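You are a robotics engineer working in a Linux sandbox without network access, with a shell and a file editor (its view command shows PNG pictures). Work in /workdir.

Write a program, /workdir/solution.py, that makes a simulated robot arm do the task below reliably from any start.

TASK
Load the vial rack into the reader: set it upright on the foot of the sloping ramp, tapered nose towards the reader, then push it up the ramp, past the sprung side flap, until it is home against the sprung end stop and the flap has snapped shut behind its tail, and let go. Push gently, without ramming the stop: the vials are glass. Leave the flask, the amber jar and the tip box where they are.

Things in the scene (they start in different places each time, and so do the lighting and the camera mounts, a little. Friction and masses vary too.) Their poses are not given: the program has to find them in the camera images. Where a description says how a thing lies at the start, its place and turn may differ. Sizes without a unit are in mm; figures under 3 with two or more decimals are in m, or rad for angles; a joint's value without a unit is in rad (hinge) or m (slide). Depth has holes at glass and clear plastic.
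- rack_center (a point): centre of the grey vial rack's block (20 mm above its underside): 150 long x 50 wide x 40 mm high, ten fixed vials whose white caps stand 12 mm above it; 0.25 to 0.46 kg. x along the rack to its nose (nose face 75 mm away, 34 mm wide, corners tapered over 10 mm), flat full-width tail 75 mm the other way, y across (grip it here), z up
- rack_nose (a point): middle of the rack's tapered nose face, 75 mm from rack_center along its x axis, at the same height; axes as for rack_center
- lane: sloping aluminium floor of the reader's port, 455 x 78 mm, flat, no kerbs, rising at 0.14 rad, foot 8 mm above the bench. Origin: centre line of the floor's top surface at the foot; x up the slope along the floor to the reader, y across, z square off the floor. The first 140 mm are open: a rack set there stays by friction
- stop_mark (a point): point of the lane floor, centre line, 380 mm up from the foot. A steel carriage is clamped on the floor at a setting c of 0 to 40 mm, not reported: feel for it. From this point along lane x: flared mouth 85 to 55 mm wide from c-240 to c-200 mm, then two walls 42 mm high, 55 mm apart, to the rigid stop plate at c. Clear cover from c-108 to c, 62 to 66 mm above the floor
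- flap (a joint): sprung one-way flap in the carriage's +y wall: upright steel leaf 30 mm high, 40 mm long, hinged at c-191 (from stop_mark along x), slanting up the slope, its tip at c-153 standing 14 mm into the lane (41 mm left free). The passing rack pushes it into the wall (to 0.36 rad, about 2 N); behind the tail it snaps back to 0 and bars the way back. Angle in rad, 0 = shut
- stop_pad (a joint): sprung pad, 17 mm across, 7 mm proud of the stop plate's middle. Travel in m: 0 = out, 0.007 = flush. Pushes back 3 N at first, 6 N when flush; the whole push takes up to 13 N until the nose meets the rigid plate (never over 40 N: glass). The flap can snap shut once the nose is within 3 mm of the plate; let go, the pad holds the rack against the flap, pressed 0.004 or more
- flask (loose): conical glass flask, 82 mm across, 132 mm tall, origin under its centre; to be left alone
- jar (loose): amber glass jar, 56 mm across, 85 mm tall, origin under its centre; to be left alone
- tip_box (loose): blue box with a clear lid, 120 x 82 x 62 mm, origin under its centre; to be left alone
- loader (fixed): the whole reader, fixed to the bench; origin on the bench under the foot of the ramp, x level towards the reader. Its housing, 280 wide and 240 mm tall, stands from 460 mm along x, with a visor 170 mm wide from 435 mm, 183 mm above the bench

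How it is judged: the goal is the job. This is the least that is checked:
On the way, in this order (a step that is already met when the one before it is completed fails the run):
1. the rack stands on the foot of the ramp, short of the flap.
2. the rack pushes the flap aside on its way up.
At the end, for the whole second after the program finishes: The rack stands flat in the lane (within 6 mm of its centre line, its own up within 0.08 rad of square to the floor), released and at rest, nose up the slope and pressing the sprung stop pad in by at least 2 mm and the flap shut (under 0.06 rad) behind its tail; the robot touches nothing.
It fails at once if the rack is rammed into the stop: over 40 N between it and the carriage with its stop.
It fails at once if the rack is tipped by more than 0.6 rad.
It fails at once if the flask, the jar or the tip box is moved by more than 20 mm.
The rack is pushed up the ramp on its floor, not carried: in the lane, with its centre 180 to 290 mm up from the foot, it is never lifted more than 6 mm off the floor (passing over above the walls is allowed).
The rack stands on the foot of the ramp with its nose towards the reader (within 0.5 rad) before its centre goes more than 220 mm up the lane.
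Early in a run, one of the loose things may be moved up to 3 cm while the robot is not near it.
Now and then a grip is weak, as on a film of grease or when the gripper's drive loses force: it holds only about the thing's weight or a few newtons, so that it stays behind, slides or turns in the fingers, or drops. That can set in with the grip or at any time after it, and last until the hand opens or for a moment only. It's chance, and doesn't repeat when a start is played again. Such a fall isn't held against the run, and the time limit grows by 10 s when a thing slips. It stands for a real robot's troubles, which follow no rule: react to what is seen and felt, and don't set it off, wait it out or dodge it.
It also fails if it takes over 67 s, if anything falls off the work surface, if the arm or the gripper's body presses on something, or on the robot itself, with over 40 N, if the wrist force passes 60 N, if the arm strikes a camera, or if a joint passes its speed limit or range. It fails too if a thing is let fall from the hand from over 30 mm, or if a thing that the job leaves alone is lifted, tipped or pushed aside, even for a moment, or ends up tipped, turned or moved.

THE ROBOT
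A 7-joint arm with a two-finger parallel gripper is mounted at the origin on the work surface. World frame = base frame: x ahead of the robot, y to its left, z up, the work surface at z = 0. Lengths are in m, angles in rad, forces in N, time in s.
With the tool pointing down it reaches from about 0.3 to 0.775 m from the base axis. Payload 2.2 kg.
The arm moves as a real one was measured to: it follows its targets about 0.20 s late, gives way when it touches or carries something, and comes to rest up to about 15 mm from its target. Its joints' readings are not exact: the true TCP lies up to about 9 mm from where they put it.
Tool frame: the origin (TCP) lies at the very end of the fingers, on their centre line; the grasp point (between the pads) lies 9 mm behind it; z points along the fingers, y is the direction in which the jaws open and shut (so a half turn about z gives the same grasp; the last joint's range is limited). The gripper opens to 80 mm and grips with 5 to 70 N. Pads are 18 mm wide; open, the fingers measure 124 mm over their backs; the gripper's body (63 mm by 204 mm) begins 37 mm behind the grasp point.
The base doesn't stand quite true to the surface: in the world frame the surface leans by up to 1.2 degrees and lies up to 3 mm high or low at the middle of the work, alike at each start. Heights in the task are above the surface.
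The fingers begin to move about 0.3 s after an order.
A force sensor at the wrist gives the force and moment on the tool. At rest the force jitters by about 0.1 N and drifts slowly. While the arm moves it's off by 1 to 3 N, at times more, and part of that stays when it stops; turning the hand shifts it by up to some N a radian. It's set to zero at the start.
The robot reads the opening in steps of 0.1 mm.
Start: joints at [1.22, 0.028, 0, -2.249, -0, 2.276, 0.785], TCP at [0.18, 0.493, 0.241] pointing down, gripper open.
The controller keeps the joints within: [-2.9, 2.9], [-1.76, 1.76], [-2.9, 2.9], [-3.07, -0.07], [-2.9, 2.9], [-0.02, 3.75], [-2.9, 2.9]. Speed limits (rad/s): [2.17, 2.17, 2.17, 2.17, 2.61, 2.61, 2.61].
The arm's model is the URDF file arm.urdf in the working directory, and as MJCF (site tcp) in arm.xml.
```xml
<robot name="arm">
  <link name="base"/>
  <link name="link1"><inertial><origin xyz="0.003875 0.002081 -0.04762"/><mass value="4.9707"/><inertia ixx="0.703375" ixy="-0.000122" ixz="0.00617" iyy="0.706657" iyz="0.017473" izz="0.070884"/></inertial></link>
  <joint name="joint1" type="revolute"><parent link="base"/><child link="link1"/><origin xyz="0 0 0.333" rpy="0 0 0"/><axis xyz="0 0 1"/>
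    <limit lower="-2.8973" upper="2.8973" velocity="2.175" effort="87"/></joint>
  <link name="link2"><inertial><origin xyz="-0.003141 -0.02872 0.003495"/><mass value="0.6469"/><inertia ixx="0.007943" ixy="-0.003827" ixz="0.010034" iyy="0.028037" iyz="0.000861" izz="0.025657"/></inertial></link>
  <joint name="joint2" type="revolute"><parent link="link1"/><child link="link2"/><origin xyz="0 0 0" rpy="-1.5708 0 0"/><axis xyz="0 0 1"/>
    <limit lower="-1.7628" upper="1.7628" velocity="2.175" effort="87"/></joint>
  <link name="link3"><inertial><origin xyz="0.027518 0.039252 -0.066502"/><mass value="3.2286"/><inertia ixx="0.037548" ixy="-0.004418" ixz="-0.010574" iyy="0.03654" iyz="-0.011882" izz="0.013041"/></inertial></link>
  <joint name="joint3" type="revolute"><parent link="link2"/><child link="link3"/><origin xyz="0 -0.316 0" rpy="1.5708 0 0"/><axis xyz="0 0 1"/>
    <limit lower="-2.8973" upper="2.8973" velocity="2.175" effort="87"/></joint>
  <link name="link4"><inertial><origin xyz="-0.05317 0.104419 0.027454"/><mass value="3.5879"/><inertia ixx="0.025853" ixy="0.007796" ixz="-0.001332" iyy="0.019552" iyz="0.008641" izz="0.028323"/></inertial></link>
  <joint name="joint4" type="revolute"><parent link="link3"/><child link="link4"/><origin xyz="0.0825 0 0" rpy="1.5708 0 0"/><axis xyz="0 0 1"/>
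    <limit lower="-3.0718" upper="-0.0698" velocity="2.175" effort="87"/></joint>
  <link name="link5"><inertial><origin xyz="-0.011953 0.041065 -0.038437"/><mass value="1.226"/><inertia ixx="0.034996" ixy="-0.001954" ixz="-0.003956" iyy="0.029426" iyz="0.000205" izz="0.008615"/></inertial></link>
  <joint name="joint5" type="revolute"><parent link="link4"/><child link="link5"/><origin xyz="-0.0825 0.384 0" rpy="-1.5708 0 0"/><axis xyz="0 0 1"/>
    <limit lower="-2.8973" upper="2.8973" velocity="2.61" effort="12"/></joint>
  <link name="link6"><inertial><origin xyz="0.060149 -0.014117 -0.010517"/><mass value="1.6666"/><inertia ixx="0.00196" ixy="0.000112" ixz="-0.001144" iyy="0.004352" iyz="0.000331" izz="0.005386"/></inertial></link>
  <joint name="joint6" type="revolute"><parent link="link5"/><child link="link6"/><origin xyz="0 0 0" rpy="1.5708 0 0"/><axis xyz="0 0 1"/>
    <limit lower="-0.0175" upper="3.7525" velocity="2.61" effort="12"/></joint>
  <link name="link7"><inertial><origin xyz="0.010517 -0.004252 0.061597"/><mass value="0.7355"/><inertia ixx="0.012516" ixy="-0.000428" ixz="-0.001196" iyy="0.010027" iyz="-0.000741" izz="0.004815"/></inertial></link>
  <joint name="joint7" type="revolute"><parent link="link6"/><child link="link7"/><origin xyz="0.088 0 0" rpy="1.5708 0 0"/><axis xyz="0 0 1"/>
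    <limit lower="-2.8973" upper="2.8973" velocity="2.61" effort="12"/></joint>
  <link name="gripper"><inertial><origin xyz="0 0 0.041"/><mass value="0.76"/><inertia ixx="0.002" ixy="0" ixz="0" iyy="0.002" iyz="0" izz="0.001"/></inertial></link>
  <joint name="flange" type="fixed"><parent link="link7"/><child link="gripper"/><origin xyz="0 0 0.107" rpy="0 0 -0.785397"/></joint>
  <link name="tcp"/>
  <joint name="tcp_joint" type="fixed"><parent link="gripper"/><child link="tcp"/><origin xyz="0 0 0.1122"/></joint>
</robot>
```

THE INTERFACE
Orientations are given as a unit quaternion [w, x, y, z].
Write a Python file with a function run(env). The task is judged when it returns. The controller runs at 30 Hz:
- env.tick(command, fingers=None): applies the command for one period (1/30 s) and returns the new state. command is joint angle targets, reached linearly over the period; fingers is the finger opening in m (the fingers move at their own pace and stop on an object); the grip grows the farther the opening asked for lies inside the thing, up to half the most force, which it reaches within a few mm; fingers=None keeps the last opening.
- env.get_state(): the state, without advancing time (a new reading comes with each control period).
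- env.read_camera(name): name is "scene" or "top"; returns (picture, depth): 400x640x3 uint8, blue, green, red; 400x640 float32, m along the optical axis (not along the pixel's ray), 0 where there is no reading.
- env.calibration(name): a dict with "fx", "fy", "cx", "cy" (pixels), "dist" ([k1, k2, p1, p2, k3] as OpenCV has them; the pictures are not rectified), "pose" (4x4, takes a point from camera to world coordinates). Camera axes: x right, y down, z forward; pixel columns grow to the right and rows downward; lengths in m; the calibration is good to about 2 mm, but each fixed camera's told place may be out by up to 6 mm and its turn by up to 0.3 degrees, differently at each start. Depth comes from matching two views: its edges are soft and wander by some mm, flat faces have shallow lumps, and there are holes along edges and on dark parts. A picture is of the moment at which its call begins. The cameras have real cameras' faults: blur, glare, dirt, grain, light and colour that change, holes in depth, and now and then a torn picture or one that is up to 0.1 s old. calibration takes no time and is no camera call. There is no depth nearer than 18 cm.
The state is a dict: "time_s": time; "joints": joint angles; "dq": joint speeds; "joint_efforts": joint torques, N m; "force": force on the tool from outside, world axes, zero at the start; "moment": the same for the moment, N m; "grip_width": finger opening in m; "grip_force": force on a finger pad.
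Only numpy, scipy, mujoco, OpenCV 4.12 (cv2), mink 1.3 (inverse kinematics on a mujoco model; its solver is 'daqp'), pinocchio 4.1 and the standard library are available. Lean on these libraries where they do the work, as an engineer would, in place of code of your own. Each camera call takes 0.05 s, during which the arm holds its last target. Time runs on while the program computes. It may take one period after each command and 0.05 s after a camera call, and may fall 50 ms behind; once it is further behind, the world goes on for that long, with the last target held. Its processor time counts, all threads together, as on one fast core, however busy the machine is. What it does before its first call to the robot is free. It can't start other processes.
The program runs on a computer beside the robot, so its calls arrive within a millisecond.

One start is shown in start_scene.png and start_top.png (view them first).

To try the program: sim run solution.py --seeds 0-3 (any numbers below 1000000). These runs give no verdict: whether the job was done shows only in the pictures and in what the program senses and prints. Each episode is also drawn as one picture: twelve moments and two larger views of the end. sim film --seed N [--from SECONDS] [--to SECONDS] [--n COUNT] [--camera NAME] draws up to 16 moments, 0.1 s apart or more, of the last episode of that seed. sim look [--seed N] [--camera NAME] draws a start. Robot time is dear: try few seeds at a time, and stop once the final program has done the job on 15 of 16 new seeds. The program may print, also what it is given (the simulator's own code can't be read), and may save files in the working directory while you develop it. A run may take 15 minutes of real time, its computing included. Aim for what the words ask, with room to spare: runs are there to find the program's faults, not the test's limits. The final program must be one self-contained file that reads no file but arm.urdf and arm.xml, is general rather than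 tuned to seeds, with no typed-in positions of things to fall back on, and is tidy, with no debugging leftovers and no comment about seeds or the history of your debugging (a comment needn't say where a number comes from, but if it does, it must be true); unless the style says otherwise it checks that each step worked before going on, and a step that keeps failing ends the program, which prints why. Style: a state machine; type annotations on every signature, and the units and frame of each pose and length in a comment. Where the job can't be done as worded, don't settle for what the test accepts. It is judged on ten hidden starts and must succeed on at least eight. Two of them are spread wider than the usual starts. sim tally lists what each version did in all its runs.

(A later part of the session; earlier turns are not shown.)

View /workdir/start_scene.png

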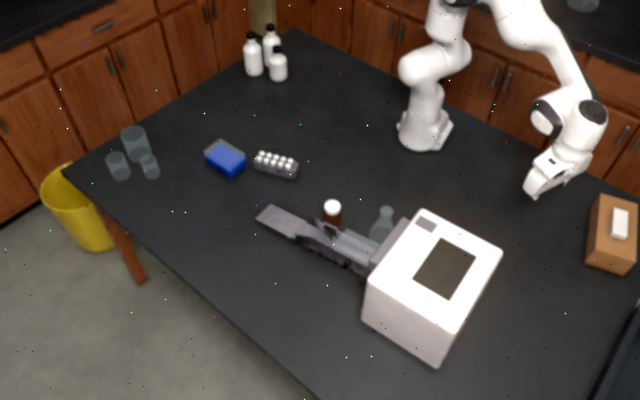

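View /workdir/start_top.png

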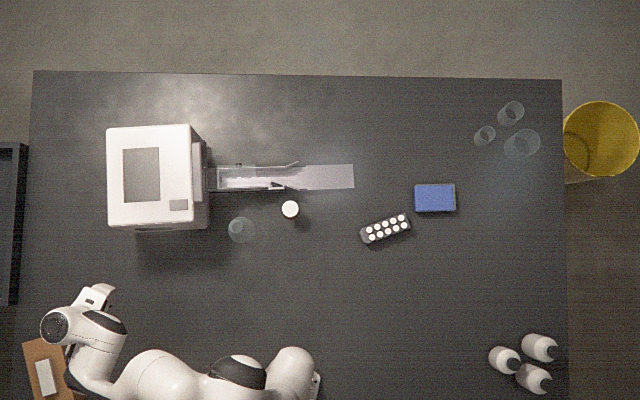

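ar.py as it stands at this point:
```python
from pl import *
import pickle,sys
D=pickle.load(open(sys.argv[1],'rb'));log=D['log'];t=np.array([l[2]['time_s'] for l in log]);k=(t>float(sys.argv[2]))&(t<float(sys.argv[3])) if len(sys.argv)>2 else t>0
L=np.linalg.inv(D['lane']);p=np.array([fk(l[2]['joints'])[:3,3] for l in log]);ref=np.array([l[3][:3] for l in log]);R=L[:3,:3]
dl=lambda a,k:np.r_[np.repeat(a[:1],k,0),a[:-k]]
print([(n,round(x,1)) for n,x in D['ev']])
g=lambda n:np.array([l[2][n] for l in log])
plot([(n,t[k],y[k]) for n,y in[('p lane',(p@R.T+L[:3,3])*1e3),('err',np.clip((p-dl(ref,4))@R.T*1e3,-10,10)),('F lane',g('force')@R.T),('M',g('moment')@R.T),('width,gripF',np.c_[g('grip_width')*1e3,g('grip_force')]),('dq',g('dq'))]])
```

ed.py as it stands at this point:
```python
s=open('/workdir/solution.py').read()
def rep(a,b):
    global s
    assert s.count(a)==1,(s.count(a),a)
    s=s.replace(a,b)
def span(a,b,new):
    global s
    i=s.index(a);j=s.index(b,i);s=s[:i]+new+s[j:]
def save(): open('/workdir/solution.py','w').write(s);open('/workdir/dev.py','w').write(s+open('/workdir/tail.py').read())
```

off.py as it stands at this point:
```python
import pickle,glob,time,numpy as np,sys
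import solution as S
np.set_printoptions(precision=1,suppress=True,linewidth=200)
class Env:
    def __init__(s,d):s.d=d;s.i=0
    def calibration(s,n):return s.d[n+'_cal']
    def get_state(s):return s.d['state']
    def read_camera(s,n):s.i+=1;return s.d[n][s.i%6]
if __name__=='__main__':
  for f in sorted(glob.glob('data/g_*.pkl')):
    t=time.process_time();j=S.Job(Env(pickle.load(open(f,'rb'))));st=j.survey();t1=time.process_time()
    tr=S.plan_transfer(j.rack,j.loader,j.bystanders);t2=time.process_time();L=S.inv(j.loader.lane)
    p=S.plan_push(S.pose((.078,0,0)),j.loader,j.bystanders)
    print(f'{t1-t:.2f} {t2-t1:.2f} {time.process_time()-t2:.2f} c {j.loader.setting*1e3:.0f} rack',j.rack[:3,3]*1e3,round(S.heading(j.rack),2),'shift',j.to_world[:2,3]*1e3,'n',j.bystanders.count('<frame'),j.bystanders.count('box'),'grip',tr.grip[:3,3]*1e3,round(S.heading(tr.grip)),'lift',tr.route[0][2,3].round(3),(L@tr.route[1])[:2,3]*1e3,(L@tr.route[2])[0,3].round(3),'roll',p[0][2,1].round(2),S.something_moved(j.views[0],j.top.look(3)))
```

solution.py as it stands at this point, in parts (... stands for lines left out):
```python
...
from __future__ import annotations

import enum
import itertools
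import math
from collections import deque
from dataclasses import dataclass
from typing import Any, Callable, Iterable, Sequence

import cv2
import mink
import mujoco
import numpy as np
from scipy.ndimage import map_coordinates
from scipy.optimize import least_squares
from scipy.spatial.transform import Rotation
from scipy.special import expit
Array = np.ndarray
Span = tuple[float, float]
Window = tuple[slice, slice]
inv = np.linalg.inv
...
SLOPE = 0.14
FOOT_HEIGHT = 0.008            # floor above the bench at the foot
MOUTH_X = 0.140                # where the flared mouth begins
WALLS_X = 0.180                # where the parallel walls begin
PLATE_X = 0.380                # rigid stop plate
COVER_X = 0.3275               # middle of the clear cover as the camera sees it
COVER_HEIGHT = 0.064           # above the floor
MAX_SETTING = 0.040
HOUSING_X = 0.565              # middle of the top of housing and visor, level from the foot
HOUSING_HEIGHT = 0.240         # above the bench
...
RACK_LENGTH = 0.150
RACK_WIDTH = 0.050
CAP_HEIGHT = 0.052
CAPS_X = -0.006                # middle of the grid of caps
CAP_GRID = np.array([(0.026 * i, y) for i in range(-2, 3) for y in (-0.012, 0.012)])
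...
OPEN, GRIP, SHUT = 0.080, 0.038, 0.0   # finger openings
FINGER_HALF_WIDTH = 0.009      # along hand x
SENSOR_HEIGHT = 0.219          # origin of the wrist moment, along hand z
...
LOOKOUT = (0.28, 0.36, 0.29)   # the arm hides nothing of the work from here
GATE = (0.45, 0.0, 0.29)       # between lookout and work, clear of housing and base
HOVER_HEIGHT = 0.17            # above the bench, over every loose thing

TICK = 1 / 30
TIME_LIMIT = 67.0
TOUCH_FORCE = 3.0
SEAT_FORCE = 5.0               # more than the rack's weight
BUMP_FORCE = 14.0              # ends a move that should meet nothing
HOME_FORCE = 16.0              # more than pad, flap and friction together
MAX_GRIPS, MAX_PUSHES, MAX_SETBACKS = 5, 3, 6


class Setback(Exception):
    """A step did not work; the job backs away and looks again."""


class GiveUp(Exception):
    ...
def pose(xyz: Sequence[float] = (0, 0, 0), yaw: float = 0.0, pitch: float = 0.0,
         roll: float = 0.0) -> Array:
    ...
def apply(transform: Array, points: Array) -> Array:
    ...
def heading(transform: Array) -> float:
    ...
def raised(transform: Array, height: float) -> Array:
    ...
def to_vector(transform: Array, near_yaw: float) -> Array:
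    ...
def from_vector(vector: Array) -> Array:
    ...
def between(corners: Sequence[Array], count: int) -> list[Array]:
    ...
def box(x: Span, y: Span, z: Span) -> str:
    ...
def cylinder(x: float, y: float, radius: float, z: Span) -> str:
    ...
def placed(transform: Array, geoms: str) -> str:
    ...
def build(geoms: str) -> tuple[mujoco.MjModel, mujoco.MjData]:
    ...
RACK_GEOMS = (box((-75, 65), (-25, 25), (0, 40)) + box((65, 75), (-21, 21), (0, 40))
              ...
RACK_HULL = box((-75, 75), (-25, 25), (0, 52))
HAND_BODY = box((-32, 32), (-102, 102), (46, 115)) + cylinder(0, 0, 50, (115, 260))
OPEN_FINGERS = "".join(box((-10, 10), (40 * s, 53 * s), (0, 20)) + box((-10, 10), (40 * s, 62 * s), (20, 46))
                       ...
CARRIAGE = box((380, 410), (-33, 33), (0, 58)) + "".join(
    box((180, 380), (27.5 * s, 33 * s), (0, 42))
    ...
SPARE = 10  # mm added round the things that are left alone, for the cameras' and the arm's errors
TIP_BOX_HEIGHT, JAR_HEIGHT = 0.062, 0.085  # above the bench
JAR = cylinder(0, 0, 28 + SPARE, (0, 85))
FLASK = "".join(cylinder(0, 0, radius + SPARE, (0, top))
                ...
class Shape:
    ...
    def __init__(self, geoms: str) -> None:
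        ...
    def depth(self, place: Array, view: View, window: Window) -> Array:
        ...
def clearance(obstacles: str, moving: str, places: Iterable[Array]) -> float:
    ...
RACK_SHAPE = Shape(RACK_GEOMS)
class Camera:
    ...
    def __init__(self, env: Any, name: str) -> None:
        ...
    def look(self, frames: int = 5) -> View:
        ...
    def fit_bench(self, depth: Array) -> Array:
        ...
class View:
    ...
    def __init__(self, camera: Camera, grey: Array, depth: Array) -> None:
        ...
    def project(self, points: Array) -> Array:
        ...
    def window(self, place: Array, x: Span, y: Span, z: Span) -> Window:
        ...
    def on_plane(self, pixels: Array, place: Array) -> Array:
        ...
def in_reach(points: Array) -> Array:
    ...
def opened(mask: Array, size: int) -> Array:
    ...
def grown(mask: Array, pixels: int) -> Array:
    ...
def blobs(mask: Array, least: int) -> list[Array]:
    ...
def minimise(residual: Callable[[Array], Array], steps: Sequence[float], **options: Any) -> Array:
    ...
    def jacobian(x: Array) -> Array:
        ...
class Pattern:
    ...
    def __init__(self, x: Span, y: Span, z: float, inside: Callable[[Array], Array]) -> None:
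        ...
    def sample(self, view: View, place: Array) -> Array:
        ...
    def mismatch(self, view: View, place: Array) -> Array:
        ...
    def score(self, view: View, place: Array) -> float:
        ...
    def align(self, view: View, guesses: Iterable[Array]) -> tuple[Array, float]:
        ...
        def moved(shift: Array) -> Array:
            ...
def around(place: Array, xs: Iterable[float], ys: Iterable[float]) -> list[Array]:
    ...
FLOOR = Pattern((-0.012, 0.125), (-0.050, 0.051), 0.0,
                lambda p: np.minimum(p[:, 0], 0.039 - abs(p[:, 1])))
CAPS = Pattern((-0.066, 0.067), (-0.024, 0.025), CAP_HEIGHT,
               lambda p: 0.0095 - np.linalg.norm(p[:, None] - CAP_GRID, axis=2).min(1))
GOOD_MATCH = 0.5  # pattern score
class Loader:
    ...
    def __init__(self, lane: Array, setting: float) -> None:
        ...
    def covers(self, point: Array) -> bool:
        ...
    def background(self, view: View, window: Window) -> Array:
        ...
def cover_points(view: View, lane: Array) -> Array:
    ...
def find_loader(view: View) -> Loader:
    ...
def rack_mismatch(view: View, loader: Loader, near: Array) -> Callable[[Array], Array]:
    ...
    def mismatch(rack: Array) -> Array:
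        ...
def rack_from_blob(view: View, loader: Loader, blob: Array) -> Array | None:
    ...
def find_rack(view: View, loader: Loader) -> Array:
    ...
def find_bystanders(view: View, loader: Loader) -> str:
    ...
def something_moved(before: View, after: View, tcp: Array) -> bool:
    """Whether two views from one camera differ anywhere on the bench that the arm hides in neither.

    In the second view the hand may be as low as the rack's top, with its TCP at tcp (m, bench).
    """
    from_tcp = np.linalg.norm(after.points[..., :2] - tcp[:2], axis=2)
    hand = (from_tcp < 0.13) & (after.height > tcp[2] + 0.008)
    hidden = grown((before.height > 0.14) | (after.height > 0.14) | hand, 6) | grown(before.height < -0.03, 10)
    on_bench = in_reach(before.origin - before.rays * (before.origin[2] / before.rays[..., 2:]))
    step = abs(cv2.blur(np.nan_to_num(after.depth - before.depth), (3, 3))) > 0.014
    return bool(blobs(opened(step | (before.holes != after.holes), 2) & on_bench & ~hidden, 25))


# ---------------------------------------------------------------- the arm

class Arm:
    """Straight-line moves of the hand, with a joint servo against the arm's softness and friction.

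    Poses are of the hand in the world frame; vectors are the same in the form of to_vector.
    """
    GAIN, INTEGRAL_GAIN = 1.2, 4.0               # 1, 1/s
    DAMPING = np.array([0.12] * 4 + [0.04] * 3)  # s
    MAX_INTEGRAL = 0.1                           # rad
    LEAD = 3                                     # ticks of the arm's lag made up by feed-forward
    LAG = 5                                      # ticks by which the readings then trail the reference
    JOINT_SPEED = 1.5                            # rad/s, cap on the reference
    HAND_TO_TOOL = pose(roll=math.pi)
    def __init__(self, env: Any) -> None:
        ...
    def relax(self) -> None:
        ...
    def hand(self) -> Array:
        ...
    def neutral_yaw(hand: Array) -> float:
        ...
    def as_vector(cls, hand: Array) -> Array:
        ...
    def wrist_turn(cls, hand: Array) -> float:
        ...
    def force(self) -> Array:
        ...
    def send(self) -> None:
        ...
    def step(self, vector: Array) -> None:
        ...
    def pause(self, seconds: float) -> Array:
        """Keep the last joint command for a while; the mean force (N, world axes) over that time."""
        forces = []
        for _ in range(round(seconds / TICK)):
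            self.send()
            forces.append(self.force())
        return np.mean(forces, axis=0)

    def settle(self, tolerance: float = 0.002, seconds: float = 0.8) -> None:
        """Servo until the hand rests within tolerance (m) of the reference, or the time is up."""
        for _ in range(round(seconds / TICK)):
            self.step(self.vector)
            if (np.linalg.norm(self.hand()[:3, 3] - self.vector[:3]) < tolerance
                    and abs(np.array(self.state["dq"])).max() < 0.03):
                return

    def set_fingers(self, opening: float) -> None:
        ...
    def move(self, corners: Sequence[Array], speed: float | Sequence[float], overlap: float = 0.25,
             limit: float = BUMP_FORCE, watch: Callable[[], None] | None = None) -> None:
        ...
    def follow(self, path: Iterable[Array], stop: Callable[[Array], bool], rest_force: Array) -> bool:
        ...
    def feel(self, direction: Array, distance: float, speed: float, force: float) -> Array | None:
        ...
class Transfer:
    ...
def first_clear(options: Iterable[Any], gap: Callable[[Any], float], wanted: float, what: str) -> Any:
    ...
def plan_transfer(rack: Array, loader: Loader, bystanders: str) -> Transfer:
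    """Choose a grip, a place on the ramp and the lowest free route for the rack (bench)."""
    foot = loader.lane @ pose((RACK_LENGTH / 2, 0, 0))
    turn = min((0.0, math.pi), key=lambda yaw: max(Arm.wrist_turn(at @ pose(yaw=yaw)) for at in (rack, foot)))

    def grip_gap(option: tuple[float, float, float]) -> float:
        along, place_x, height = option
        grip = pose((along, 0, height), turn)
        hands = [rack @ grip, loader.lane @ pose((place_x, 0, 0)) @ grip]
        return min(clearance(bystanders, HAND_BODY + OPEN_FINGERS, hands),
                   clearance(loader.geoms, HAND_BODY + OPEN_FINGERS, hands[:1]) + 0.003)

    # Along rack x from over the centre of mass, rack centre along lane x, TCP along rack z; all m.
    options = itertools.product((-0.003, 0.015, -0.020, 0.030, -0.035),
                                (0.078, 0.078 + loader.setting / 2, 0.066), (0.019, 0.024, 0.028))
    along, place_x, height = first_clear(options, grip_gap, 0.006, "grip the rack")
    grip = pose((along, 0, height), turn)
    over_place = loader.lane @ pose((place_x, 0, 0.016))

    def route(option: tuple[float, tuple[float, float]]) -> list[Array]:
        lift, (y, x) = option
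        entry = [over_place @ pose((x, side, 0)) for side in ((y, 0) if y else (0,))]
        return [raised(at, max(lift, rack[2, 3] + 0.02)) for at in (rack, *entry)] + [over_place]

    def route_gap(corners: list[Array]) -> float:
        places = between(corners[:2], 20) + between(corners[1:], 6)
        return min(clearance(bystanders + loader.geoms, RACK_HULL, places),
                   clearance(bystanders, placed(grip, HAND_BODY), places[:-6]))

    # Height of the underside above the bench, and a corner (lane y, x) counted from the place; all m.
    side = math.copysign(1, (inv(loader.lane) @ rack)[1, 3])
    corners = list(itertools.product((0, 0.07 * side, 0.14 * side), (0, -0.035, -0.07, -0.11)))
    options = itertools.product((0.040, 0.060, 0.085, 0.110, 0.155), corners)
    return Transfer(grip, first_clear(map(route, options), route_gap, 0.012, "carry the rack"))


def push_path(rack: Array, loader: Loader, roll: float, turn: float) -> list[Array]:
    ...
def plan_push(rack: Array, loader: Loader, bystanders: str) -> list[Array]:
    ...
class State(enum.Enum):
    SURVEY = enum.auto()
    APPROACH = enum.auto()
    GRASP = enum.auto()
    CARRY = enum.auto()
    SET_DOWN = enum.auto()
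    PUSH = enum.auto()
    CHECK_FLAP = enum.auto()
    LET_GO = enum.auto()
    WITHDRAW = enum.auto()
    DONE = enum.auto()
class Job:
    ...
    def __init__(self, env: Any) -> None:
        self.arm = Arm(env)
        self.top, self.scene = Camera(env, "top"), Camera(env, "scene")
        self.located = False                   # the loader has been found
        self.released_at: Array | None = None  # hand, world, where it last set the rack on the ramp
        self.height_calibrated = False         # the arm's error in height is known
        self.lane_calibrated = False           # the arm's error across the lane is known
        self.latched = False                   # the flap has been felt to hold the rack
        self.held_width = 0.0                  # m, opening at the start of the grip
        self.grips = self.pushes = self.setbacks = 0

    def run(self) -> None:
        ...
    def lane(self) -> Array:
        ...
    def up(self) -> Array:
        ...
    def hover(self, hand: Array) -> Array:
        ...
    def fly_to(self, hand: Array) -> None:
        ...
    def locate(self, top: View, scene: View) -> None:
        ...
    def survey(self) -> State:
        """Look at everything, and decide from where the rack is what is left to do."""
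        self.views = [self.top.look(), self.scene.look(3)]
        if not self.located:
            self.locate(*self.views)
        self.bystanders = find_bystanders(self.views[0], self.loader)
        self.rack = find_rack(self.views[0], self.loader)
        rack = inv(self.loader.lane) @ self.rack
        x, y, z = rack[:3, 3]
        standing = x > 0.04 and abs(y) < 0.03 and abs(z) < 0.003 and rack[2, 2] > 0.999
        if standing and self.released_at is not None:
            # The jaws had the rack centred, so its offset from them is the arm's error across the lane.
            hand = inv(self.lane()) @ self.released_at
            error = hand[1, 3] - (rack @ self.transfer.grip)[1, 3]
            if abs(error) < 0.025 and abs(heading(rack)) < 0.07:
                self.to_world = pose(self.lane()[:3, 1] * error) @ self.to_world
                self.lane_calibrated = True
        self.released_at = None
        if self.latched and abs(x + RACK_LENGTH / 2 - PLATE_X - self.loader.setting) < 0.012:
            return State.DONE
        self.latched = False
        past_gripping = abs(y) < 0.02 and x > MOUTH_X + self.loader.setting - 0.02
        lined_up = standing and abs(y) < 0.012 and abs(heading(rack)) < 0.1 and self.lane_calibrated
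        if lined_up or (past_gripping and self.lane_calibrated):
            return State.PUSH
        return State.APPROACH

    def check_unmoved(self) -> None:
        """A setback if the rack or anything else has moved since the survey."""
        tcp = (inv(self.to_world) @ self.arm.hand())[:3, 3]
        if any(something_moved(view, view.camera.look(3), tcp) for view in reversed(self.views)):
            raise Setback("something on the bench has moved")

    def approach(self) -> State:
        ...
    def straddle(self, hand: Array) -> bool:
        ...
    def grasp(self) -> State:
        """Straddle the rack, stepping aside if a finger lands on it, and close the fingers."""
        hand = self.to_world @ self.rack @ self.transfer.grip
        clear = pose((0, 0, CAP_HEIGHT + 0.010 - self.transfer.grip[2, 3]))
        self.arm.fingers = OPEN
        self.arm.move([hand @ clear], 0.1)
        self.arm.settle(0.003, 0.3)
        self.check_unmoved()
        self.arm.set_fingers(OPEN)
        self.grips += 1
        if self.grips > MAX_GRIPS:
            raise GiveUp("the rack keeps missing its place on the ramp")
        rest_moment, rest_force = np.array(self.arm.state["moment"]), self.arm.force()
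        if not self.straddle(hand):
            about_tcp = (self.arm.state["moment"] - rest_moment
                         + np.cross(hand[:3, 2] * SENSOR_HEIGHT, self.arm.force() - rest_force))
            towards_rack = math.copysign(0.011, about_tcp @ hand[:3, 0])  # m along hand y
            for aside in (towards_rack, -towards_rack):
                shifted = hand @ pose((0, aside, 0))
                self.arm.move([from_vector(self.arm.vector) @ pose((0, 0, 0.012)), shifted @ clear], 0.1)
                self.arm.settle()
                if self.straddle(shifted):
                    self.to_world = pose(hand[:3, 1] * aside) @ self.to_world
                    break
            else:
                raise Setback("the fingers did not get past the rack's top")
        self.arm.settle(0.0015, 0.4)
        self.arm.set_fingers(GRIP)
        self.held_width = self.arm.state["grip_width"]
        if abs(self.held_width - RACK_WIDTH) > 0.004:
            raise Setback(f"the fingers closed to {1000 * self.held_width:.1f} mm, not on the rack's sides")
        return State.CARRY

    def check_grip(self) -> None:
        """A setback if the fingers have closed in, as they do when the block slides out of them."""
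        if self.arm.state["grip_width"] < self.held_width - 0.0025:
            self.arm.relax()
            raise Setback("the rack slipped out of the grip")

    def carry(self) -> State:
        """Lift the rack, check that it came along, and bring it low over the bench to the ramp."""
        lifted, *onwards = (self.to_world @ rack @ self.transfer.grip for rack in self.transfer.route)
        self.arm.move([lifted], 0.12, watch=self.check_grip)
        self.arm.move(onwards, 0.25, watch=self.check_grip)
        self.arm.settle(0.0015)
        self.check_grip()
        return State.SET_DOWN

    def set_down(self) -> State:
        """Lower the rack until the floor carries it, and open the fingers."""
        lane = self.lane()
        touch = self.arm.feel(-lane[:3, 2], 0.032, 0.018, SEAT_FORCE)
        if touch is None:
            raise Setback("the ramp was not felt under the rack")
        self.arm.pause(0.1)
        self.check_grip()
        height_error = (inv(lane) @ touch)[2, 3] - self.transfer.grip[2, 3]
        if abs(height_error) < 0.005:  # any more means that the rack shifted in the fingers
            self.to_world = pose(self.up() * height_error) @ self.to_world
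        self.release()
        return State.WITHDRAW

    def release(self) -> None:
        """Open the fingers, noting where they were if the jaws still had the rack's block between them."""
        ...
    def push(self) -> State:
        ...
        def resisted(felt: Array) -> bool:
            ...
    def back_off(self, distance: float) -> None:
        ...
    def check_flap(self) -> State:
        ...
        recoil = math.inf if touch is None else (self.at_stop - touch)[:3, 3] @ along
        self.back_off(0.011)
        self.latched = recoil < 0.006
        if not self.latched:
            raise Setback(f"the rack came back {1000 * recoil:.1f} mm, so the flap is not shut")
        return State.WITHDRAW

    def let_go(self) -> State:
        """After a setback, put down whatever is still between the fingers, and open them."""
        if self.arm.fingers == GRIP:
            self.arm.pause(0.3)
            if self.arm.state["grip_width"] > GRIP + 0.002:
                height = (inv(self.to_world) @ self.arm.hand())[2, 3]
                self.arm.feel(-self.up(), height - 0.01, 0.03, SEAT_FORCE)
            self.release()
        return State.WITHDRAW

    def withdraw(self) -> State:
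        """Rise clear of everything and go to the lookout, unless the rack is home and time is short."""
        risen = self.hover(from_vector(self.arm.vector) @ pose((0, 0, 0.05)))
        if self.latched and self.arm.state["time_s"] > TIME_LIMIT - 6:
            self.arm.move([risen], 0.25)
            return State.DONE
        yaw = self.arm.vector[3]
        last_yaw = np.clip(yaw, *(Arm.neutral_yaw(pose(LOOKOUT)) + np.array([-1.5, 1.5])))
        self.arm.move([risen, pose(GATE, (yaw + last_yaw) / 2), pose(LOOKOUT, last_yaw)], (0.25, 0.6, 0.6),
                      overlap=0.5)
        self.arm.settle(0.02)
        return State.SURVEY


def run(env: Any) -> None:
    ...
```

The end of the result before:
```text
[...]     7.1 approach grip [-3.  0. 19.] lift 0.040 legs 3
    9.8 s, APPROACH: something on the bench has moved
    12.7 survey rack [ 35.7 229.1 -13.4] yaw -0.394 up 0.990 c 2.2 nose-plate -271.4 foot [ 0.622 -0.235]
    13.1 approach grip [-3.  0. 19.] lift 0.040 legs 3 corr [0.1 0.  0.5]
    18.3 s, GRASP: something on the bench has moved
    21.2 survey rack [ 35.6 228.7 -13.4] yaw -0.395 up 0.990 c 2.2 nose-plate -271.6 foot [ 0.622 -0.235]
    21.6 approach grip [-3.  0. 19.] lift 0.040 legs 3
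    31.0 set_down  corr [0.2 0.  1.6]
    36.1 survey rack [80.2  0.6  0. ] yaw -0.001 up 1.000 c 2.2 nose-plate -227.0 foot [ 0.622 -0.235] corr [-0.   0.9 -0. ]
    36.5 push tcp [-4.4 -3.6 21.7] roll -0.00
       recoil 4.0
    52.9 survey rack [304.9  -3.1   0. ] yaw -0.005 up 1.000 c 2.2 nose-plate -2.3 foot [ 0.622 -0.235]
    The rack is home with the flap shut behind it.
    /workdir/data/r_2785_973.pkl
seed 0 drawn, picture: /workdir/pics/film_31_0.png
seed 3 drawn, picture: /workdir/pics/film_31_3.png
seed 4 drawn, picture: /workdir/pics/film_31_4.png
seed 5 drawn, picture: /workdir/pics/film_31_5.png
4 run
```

```bash
cd /workdir; python ar.py data/r_3013_1085.pkl 12 20;  sim film --seed 3 --from 15.6 --to 18.6 --n 16 --camera scene
cat > ac.py <<'E'
import solution as S,pickle,sys,numpy as np,cv2,glob
class E:
    def __init__(s,c):s.c=c
    def calibration(s,n):return s.c[n]
def views(f):
    chk,cal=pickle.load(open(f,'rb'));C={n:S.Camera(E(cal),n) for n in cal}
    for n,b,d0,d1,h,r in chk:
        C[n].bench=b;yield n,S.View(C[n],d0*0,d0),S.View(C[n],d0*0,d1),h,r
if __name__=='__main__':
  I=[]
  for n,a,b,h,r in views(sys.argv[1]):
    if not r:continue
    e=cv2.blur(np.nan_to_num(b.depth-a.depth),(3,3));im=cv2.applyColorMap(np.clip(e/.02*127+127,0,255).astype(np.uint8),cv2.COLORMAP_TURBO);im[a.holes!=b.holes]=255
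    o=S.blobs;m=[];S.blobs=lambda k,l:m.append(k) or o(k,l);S.something_moved(a,b,h);S.blobs=o;im[m[0]]=(255,0,255);I.append(im);print(n,[(x.sum(),np.argwhere(x).mean(0).round()) for x in o(m[0],10)])
  cv2.imwrite('m2.png',np.hstack(I))
E
python ac.py data/c_2785_973.pkl
```

View /workdir/m.png

View /workdir/m2.png

View /workdir/pics/film_31_3.png

```text
[('survey', 0.0), ('approach', 0.6), ('let_go', 4.1), ('withdraw', 4.1), ('survey', 7.1), ('approach', 7.5), ('grasp', 12.6), ('carry', 15.9), ('let_go', 16.5), ('withdraw', 17.6), ('let_go', 17.6), ('withdraw', 17.6), ('survey', 20.7), ('survey', 21.1), ('survey', 21.5), ('survey', 21.9)]
picture: /workdir/pics/part_2_3.png
scene [(np.int64(84), array([275., 324.]))]
scene [(np.int64(49), array([286., 325.]))]
scene [(np.int64(75), array([373., 378.]))]
```

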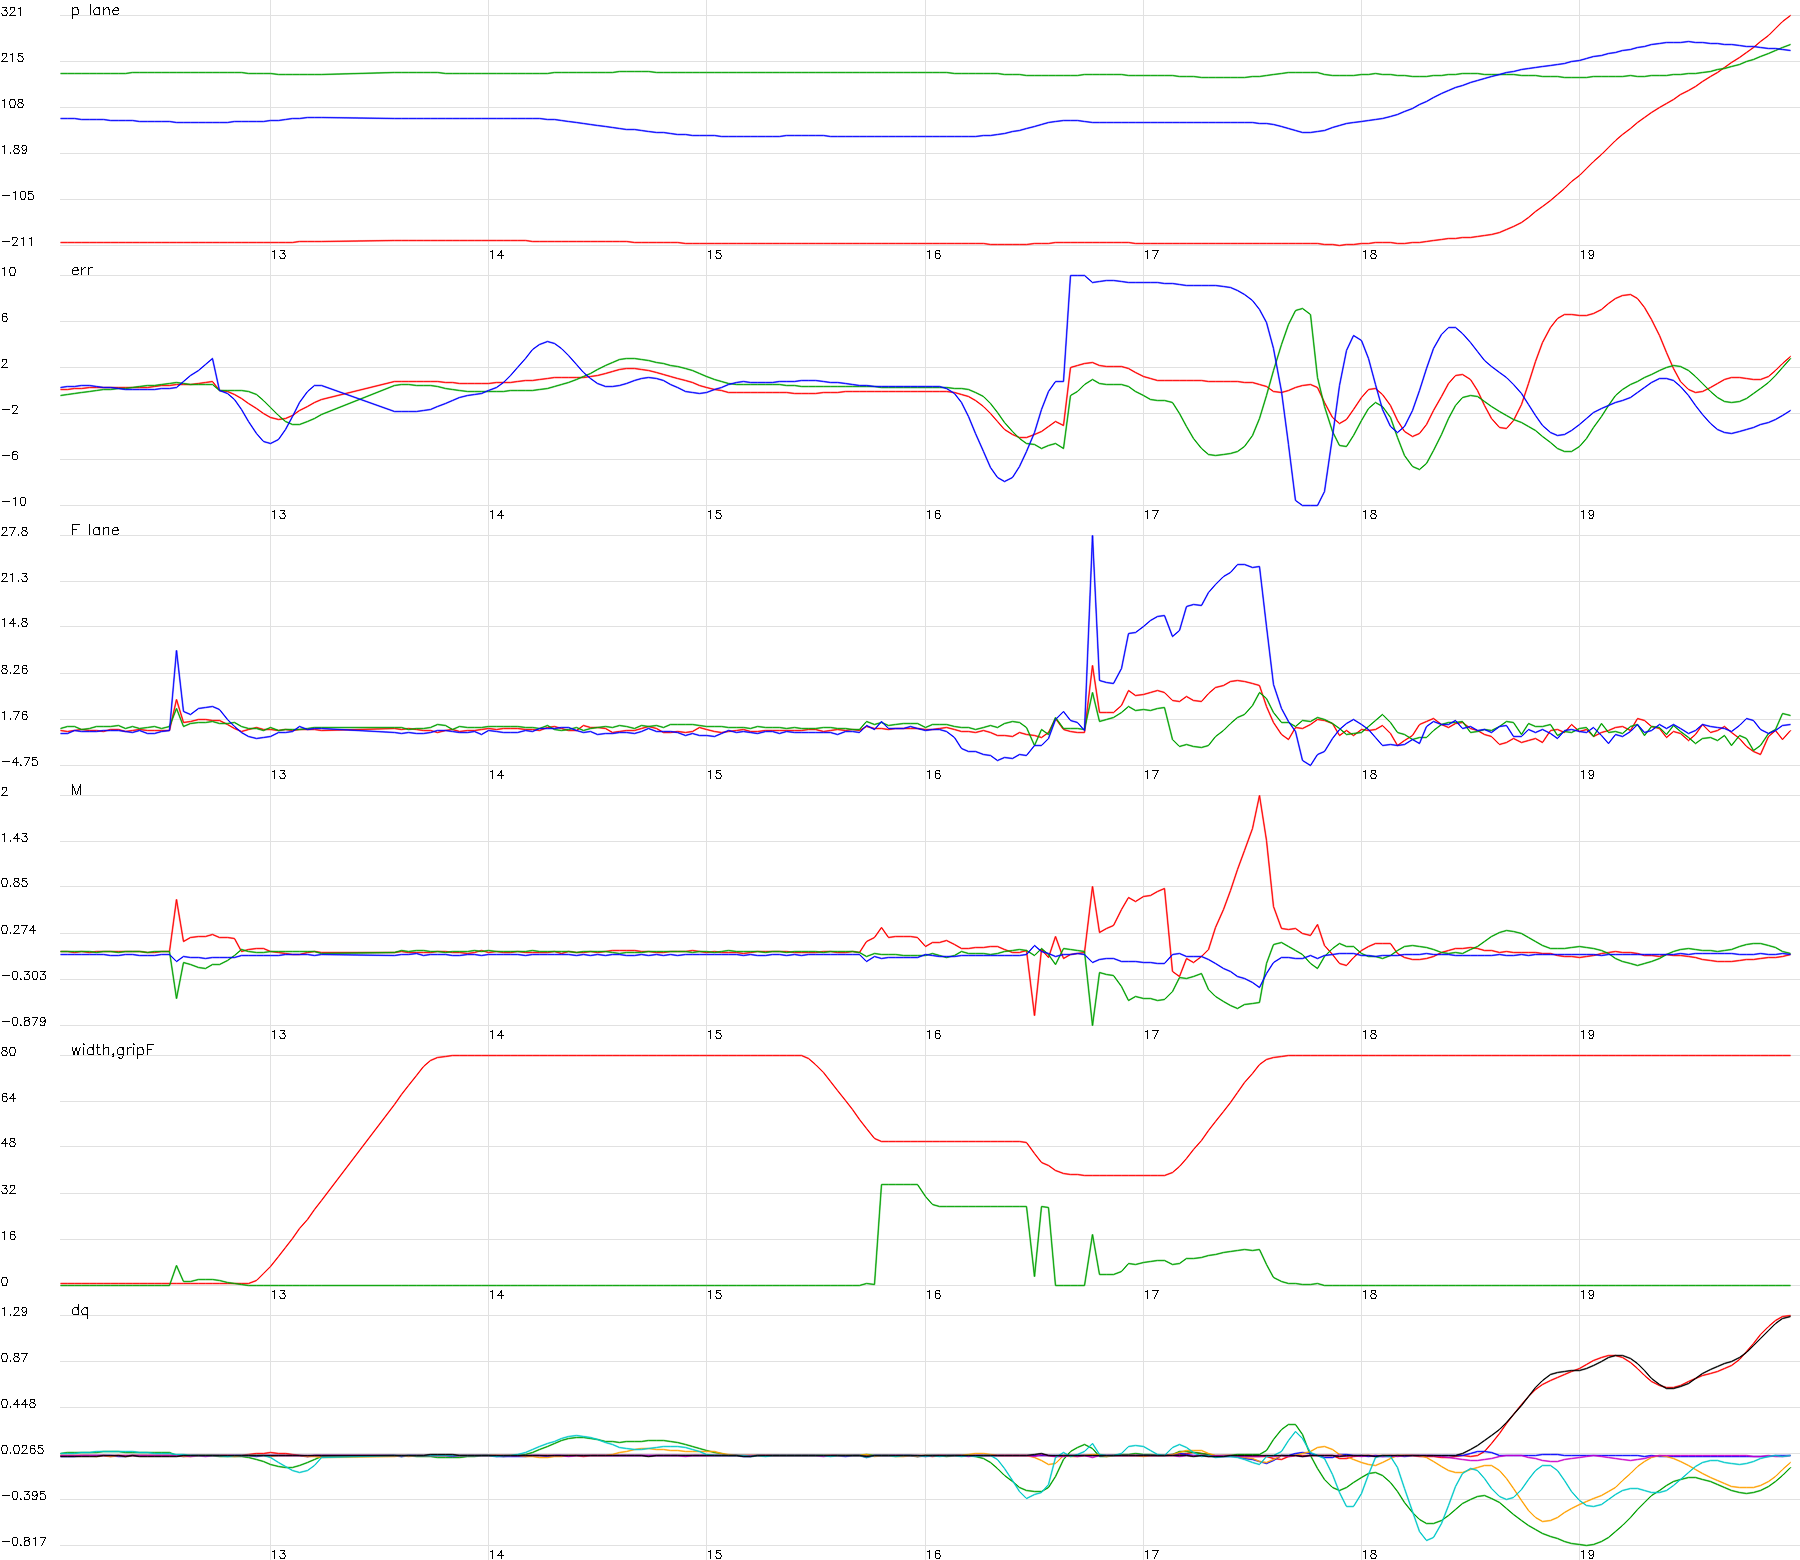

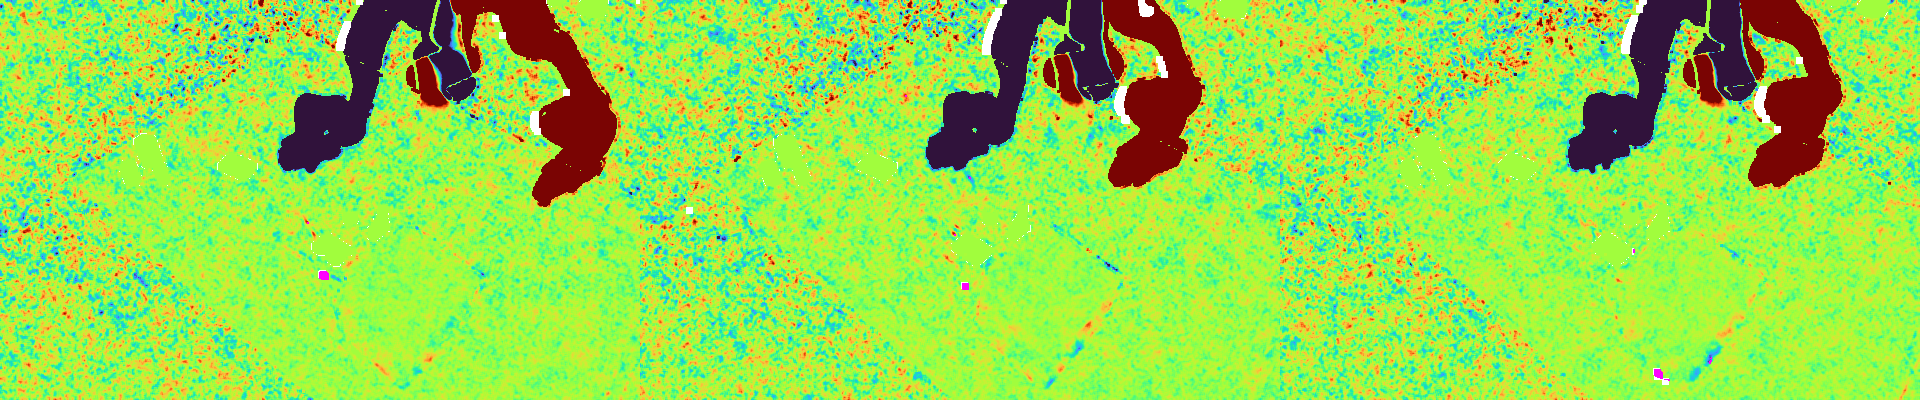

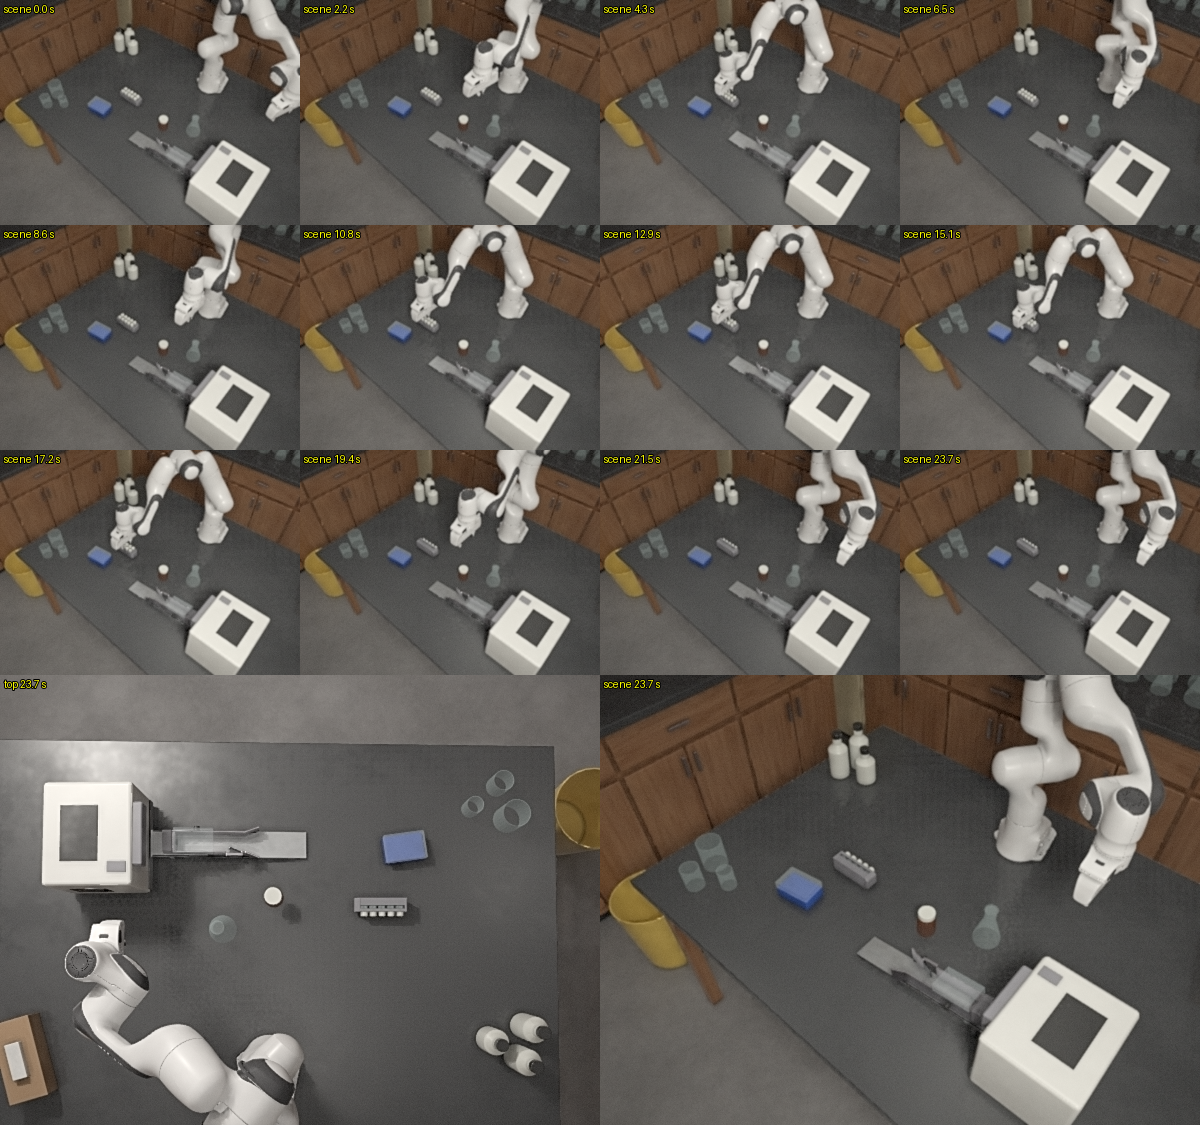

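```bash
cd /workdir; python - <<'E'
from ed import rep,span,save
span("    hidden = grown((before","# ---------------------------------------------------------------- the arm",'''    hiding = (before.height > 0.14) | (after.height > 0.14) | hand
    on_bench = in_reach(before.origin - before.rays * (before.origin[2] / before.rays[..., 2:]))
    stepped = abs(cv2.blur(np.nan_to_num(after.depth - before.depth), (3, 3))) > 0.014
    vacated = np.any(blobs(before.holes, 200), axis=0) & np.isfinite(after.depth)
    changed = (stepped & ~grown(hiding, 6)) | (vacated & ~grown(hiding, 12))
    return bool(blobs(opened(changed, 2) & on_bench & ~grown(before.height < -0.03, 10), 25))


''')
rep("self.scene.look(3)]","self.scene.look()]")
rep('''        tcp = (inv(self.to_world) @ self.arm.hand())[:3, 3]
        if any(something_moved(view, view.camera.look(3), tcp) for view in reversed(self.views)):
''','''        if self.alarms >= MAX_ALARMS:
            return
        tcp = (inv(self.to_world) @ self.arm.hand())[:3, 3]
        if any(something_moved(view, view.camera.look(3), tcp) for view in reversed(self.views)):
            self.alarms += 1
''')
rep("self.grips = self.pushes = self.setbacks = 0","self.grips = self.pushes = self.setbacks = self.alarms = 0")
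rep("MAX_GRIPS, MAX_PUSHES, MAX_SETBACKS = 5, 3, 6\n","MAX_GRIPS, MAX_PUSHES, MAX_SETBACKS = 5, 3, 8\nMAX_ALARMS = 3                 # reports of a moved thing; more are put down to camera faults\n")
span("    def settle","    def move(",'''    def hold(self, seconds: float) -> Iterator[float]:
        """Servo on the reference for some time, giving way if that presses on something; yields the time."""
        start_force = self.force()
        for time in np.arange(0, seconds, TICK):
            self.step(self.vector)
            if np.linalg.norm(self.force() - start_force) > BUMP_FORCE / 2:
                self.relax()
                start_force = self.force()
            yield time

    def settle(self, tolerance: float = 0.002, seconds: float = 0.8) -> None:
        """Servo until the hand rests within tolerance (m) of the reference, or the time is up."""
        for _ in self.hold(seconds):
            if (np.linalg.norm(self.hand()[:3, 3] - self.vector[:3]) < tolerance
                    and abs(np.array(self.state["dq"])).max() < 0.03):
                return

    def set_fingers(self, opening: float) -> None:
        """Move the fingers (m) and wait until they arrive or stop on something."""
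        self.fingers = opening
        widths: deque[float] = deque(maxlen=4)
        for time in self.hold(2.0):
            widths.append(self.state["grip_width"])
            if abs(widths[-1] - opening) < 0.002 or (time > 0.55 and np.ptp(widths) < 3e-4):
                return

''')
rep("Iterable, Sequence","Iterable, Iterator, Sequence")
span("    def check_grip","    def set_down",'''    def check_grip(self) -> None:
        """A setback if the fingers have closed in, as they do when the block slides out of them."""
        if self.arm.state["grip_width"] < self.held_width - 0.0025:
            raise Setback("the rack slipped out of the grip")

    def watch_grip(self) -> None:
        """As check_grip; a grip that loses force is a setback too, where there is bare bench to stop over."""
        self.check_grip()
        if self.arm.state["grip_force"] < 0.85 * self.held_force:
            rack = inv(self.to_world) @ from_vector(self.arm.vector) @ inv(self.transfer.grip)
            held = RACK_HULL + placed(self.transfer.grip, HAND_BODY)
            if clearance(self.bystanders + self.loader.geoms, held, [raised(rack, 0.0)]) > 0.005:
                raise Setback("the grip is losing force")

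    def carry(self) -> State:
        """Lift the rack and bring it low over the bench to the ramp, watching the grip."""
        lifted, *onwards = (self.to_world @ rack @ self.transfer.grip for rack in self.transfer.route)
        self.arm.move([lifted], 0.06, watch=self.watch_grip)
        self.arm.settle(0.004, 0.2)
        self.watch_grip()
        self.arm.move(onwards, 0.25, watch=self.watch_grip)
        self.arm.settle(0.0015)
        self.check_grip()
        return State.SET_DOWN

''')
rep('''        self.held_width = self.arm.state["grip_width"]
''','''        self.held_width, self.held_force = self.arm.state["grip_width"], self.arm.state["grip_force"]
''')
rep('''        self.held_width = 0.0                  # m, opening at the start of the grip
''','''        self.held_width = self.held_force = 0.0  # m and N, at the start of the grip
''')
span("    def let_go","    def withdraw",'''    def let_go(self) -> State:
        """After a setback, put down whatever is still between the fingers."""
        if self.arm.fingers == GRIP:
            self.arm.settle(0.004, 0.4)
            if self.arm.state["grip_width"] > GRIP + 0.002:
                height = (inv(self.to_world) @ self.arm.hand())[2, 3]
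                self.arm.feel(-self.up(), height - 0.012, 0.03, SEAT_FORCE)
                # Fingers that open while they bear on the rack's top would roll it over.
                self.arm.move([pose(self.up() * 0.003) @ self.arm.hand()], 0.02)
            self.release()
        return State.WITHDRAW

''')
rep("(0, -0.035, -0.07, -0.11)))","(-0.07, -0.035, 0, -0.11)))")
rep("(0.040, 0.060, 0.085, 0.110, 0.155)","(0.030, 0.040, 0.060, 0.085, 0.110, 0.155)")
rep('''    """Choose a grip, a place on the ramp and the lowest free route for the rack (bench)."""
''','''    """Choose a grip, a place on the ramp and a free route for the rack (bench).

    Routes that are low and enter the lane from behind come first: a rack dropped there stays upright.
    """
''')
save()
E
cat > ac2.py <<'E'
from ac import *
I=[]
for f in sorted(glob.glob('data/c_*.pkl')):
  for n,a,b,h,r in views(f):
    o=S.blobs;m=[];S.blobs=lambda k,l:m.append(k) or o(k,l);r2=S.something_moved(a,b,h);S.blobs=o
    print(f,n,r,r2,[(int(x.sum()),np.argwhere(x).mean(0).round().tolist()) for x in o(m[-1],8)])
    if n=='scene':
      e=cv2.blur(np.nan_to_num(b.depth-a.depth),(3,3));im=cv2.applyColorMap(np.clip(e/.02*127+127,0,255).astype(np.uint8),cv2.COLORMAP_TURBO);im[m[-1]]=(255,0,255)
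      u,v=a.project(h[None])[0].astype(int);I.append(cv2.resize(im[v-50:v+50,u-50:u+50],None,fx=3,fy=3))
I+=[I[0]*0]*(-len(I)%6);cv2.imwrite('m2.png',np.vstack([np.hstack(I[i:i+6]) for i in range(0,len(I),6)]))
E
python ac2.py; OMP_NUM_THREADS=1 python off.py | cut -d' ' -f1-3 --complement | sed 's/.*grip/grip/'
```

View /workdir/m2.png

```text
data/c_2754_969.pkl scene False False []
data/c_2754_969.pkl top False False []
data/c_2754_969.pkl scene False False []
data/c_2754_969.pkl top False False []
data/c_2785_973.pkl scene True False []
data/c_2785_973.pkl scene True False []
data/c_2785_973.pkl scene False False []
data/c_2785_973.pkl top False False []
data/c_2785_973.pkl scene True False [(8, [362.0, 430.0])]
data/c_2785_973.pkl scene False False []
data/c_2785_973.pkl top False False []
data/c_2914_1055.pkl scene True True [(163, [192.0, 304.0]), (72, [202.0, 291.0]), (64, [192.0, 260.0])]
data/c_2914_1055.pkl scene False False []
data/c_2914_1055.pkl top False False []
data/c_2914_1055.pkl scene False False []
data/c_2914_1055.pkl top False False []
data/c_3013_1085.pkl scene True True [(249, [174.0, 282.0]), (187, [169.0, 299.0])]
data/c_3013_1085.pkl scene False False [(10, [258.0, 348.0])]
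data/c_3013_1085.pkl top False False []
data/c_3013_1085.pkl scene False False []
data/c_3013_1085.pkl top False False []
Traceback (most recent call last):
  File "/workdir/off.py", line 14, in <module>
    print(f'{t1-t:.2f} {t2-t1:.2f} {time.process_time()-t2:.2f} c {j.loader.setting*1e3:.0f} rack',j.rack[:3,3]*1e3,round(S.heading(j.rack),2),'shift',j.to_world[:2,3]*1e3,'n',j.bystanders.count('<frame'),j.bystanders.count('box'),'grip',tr.grip[:3,3]*1e3,round(S.heading(tr.grip)),'lift',tr.route[0][2,3].round(3),(L@tr.route[1])[:2,3]*1e3,(L@tr.route[2])[0,3].round(3),'roll',p[0][2,1].round(2),S.something_moved(j.views[0],j.top.look(3)))
                                                                                                                                                                                                                                                                                                                                                                                                             ~~~~~~~~~~~~~~~~~^^^^^^^^^^^^^^^^^^^^^^^^^^
TypeError: something_moved() missing 1 required positional argument: 'tcp'
```

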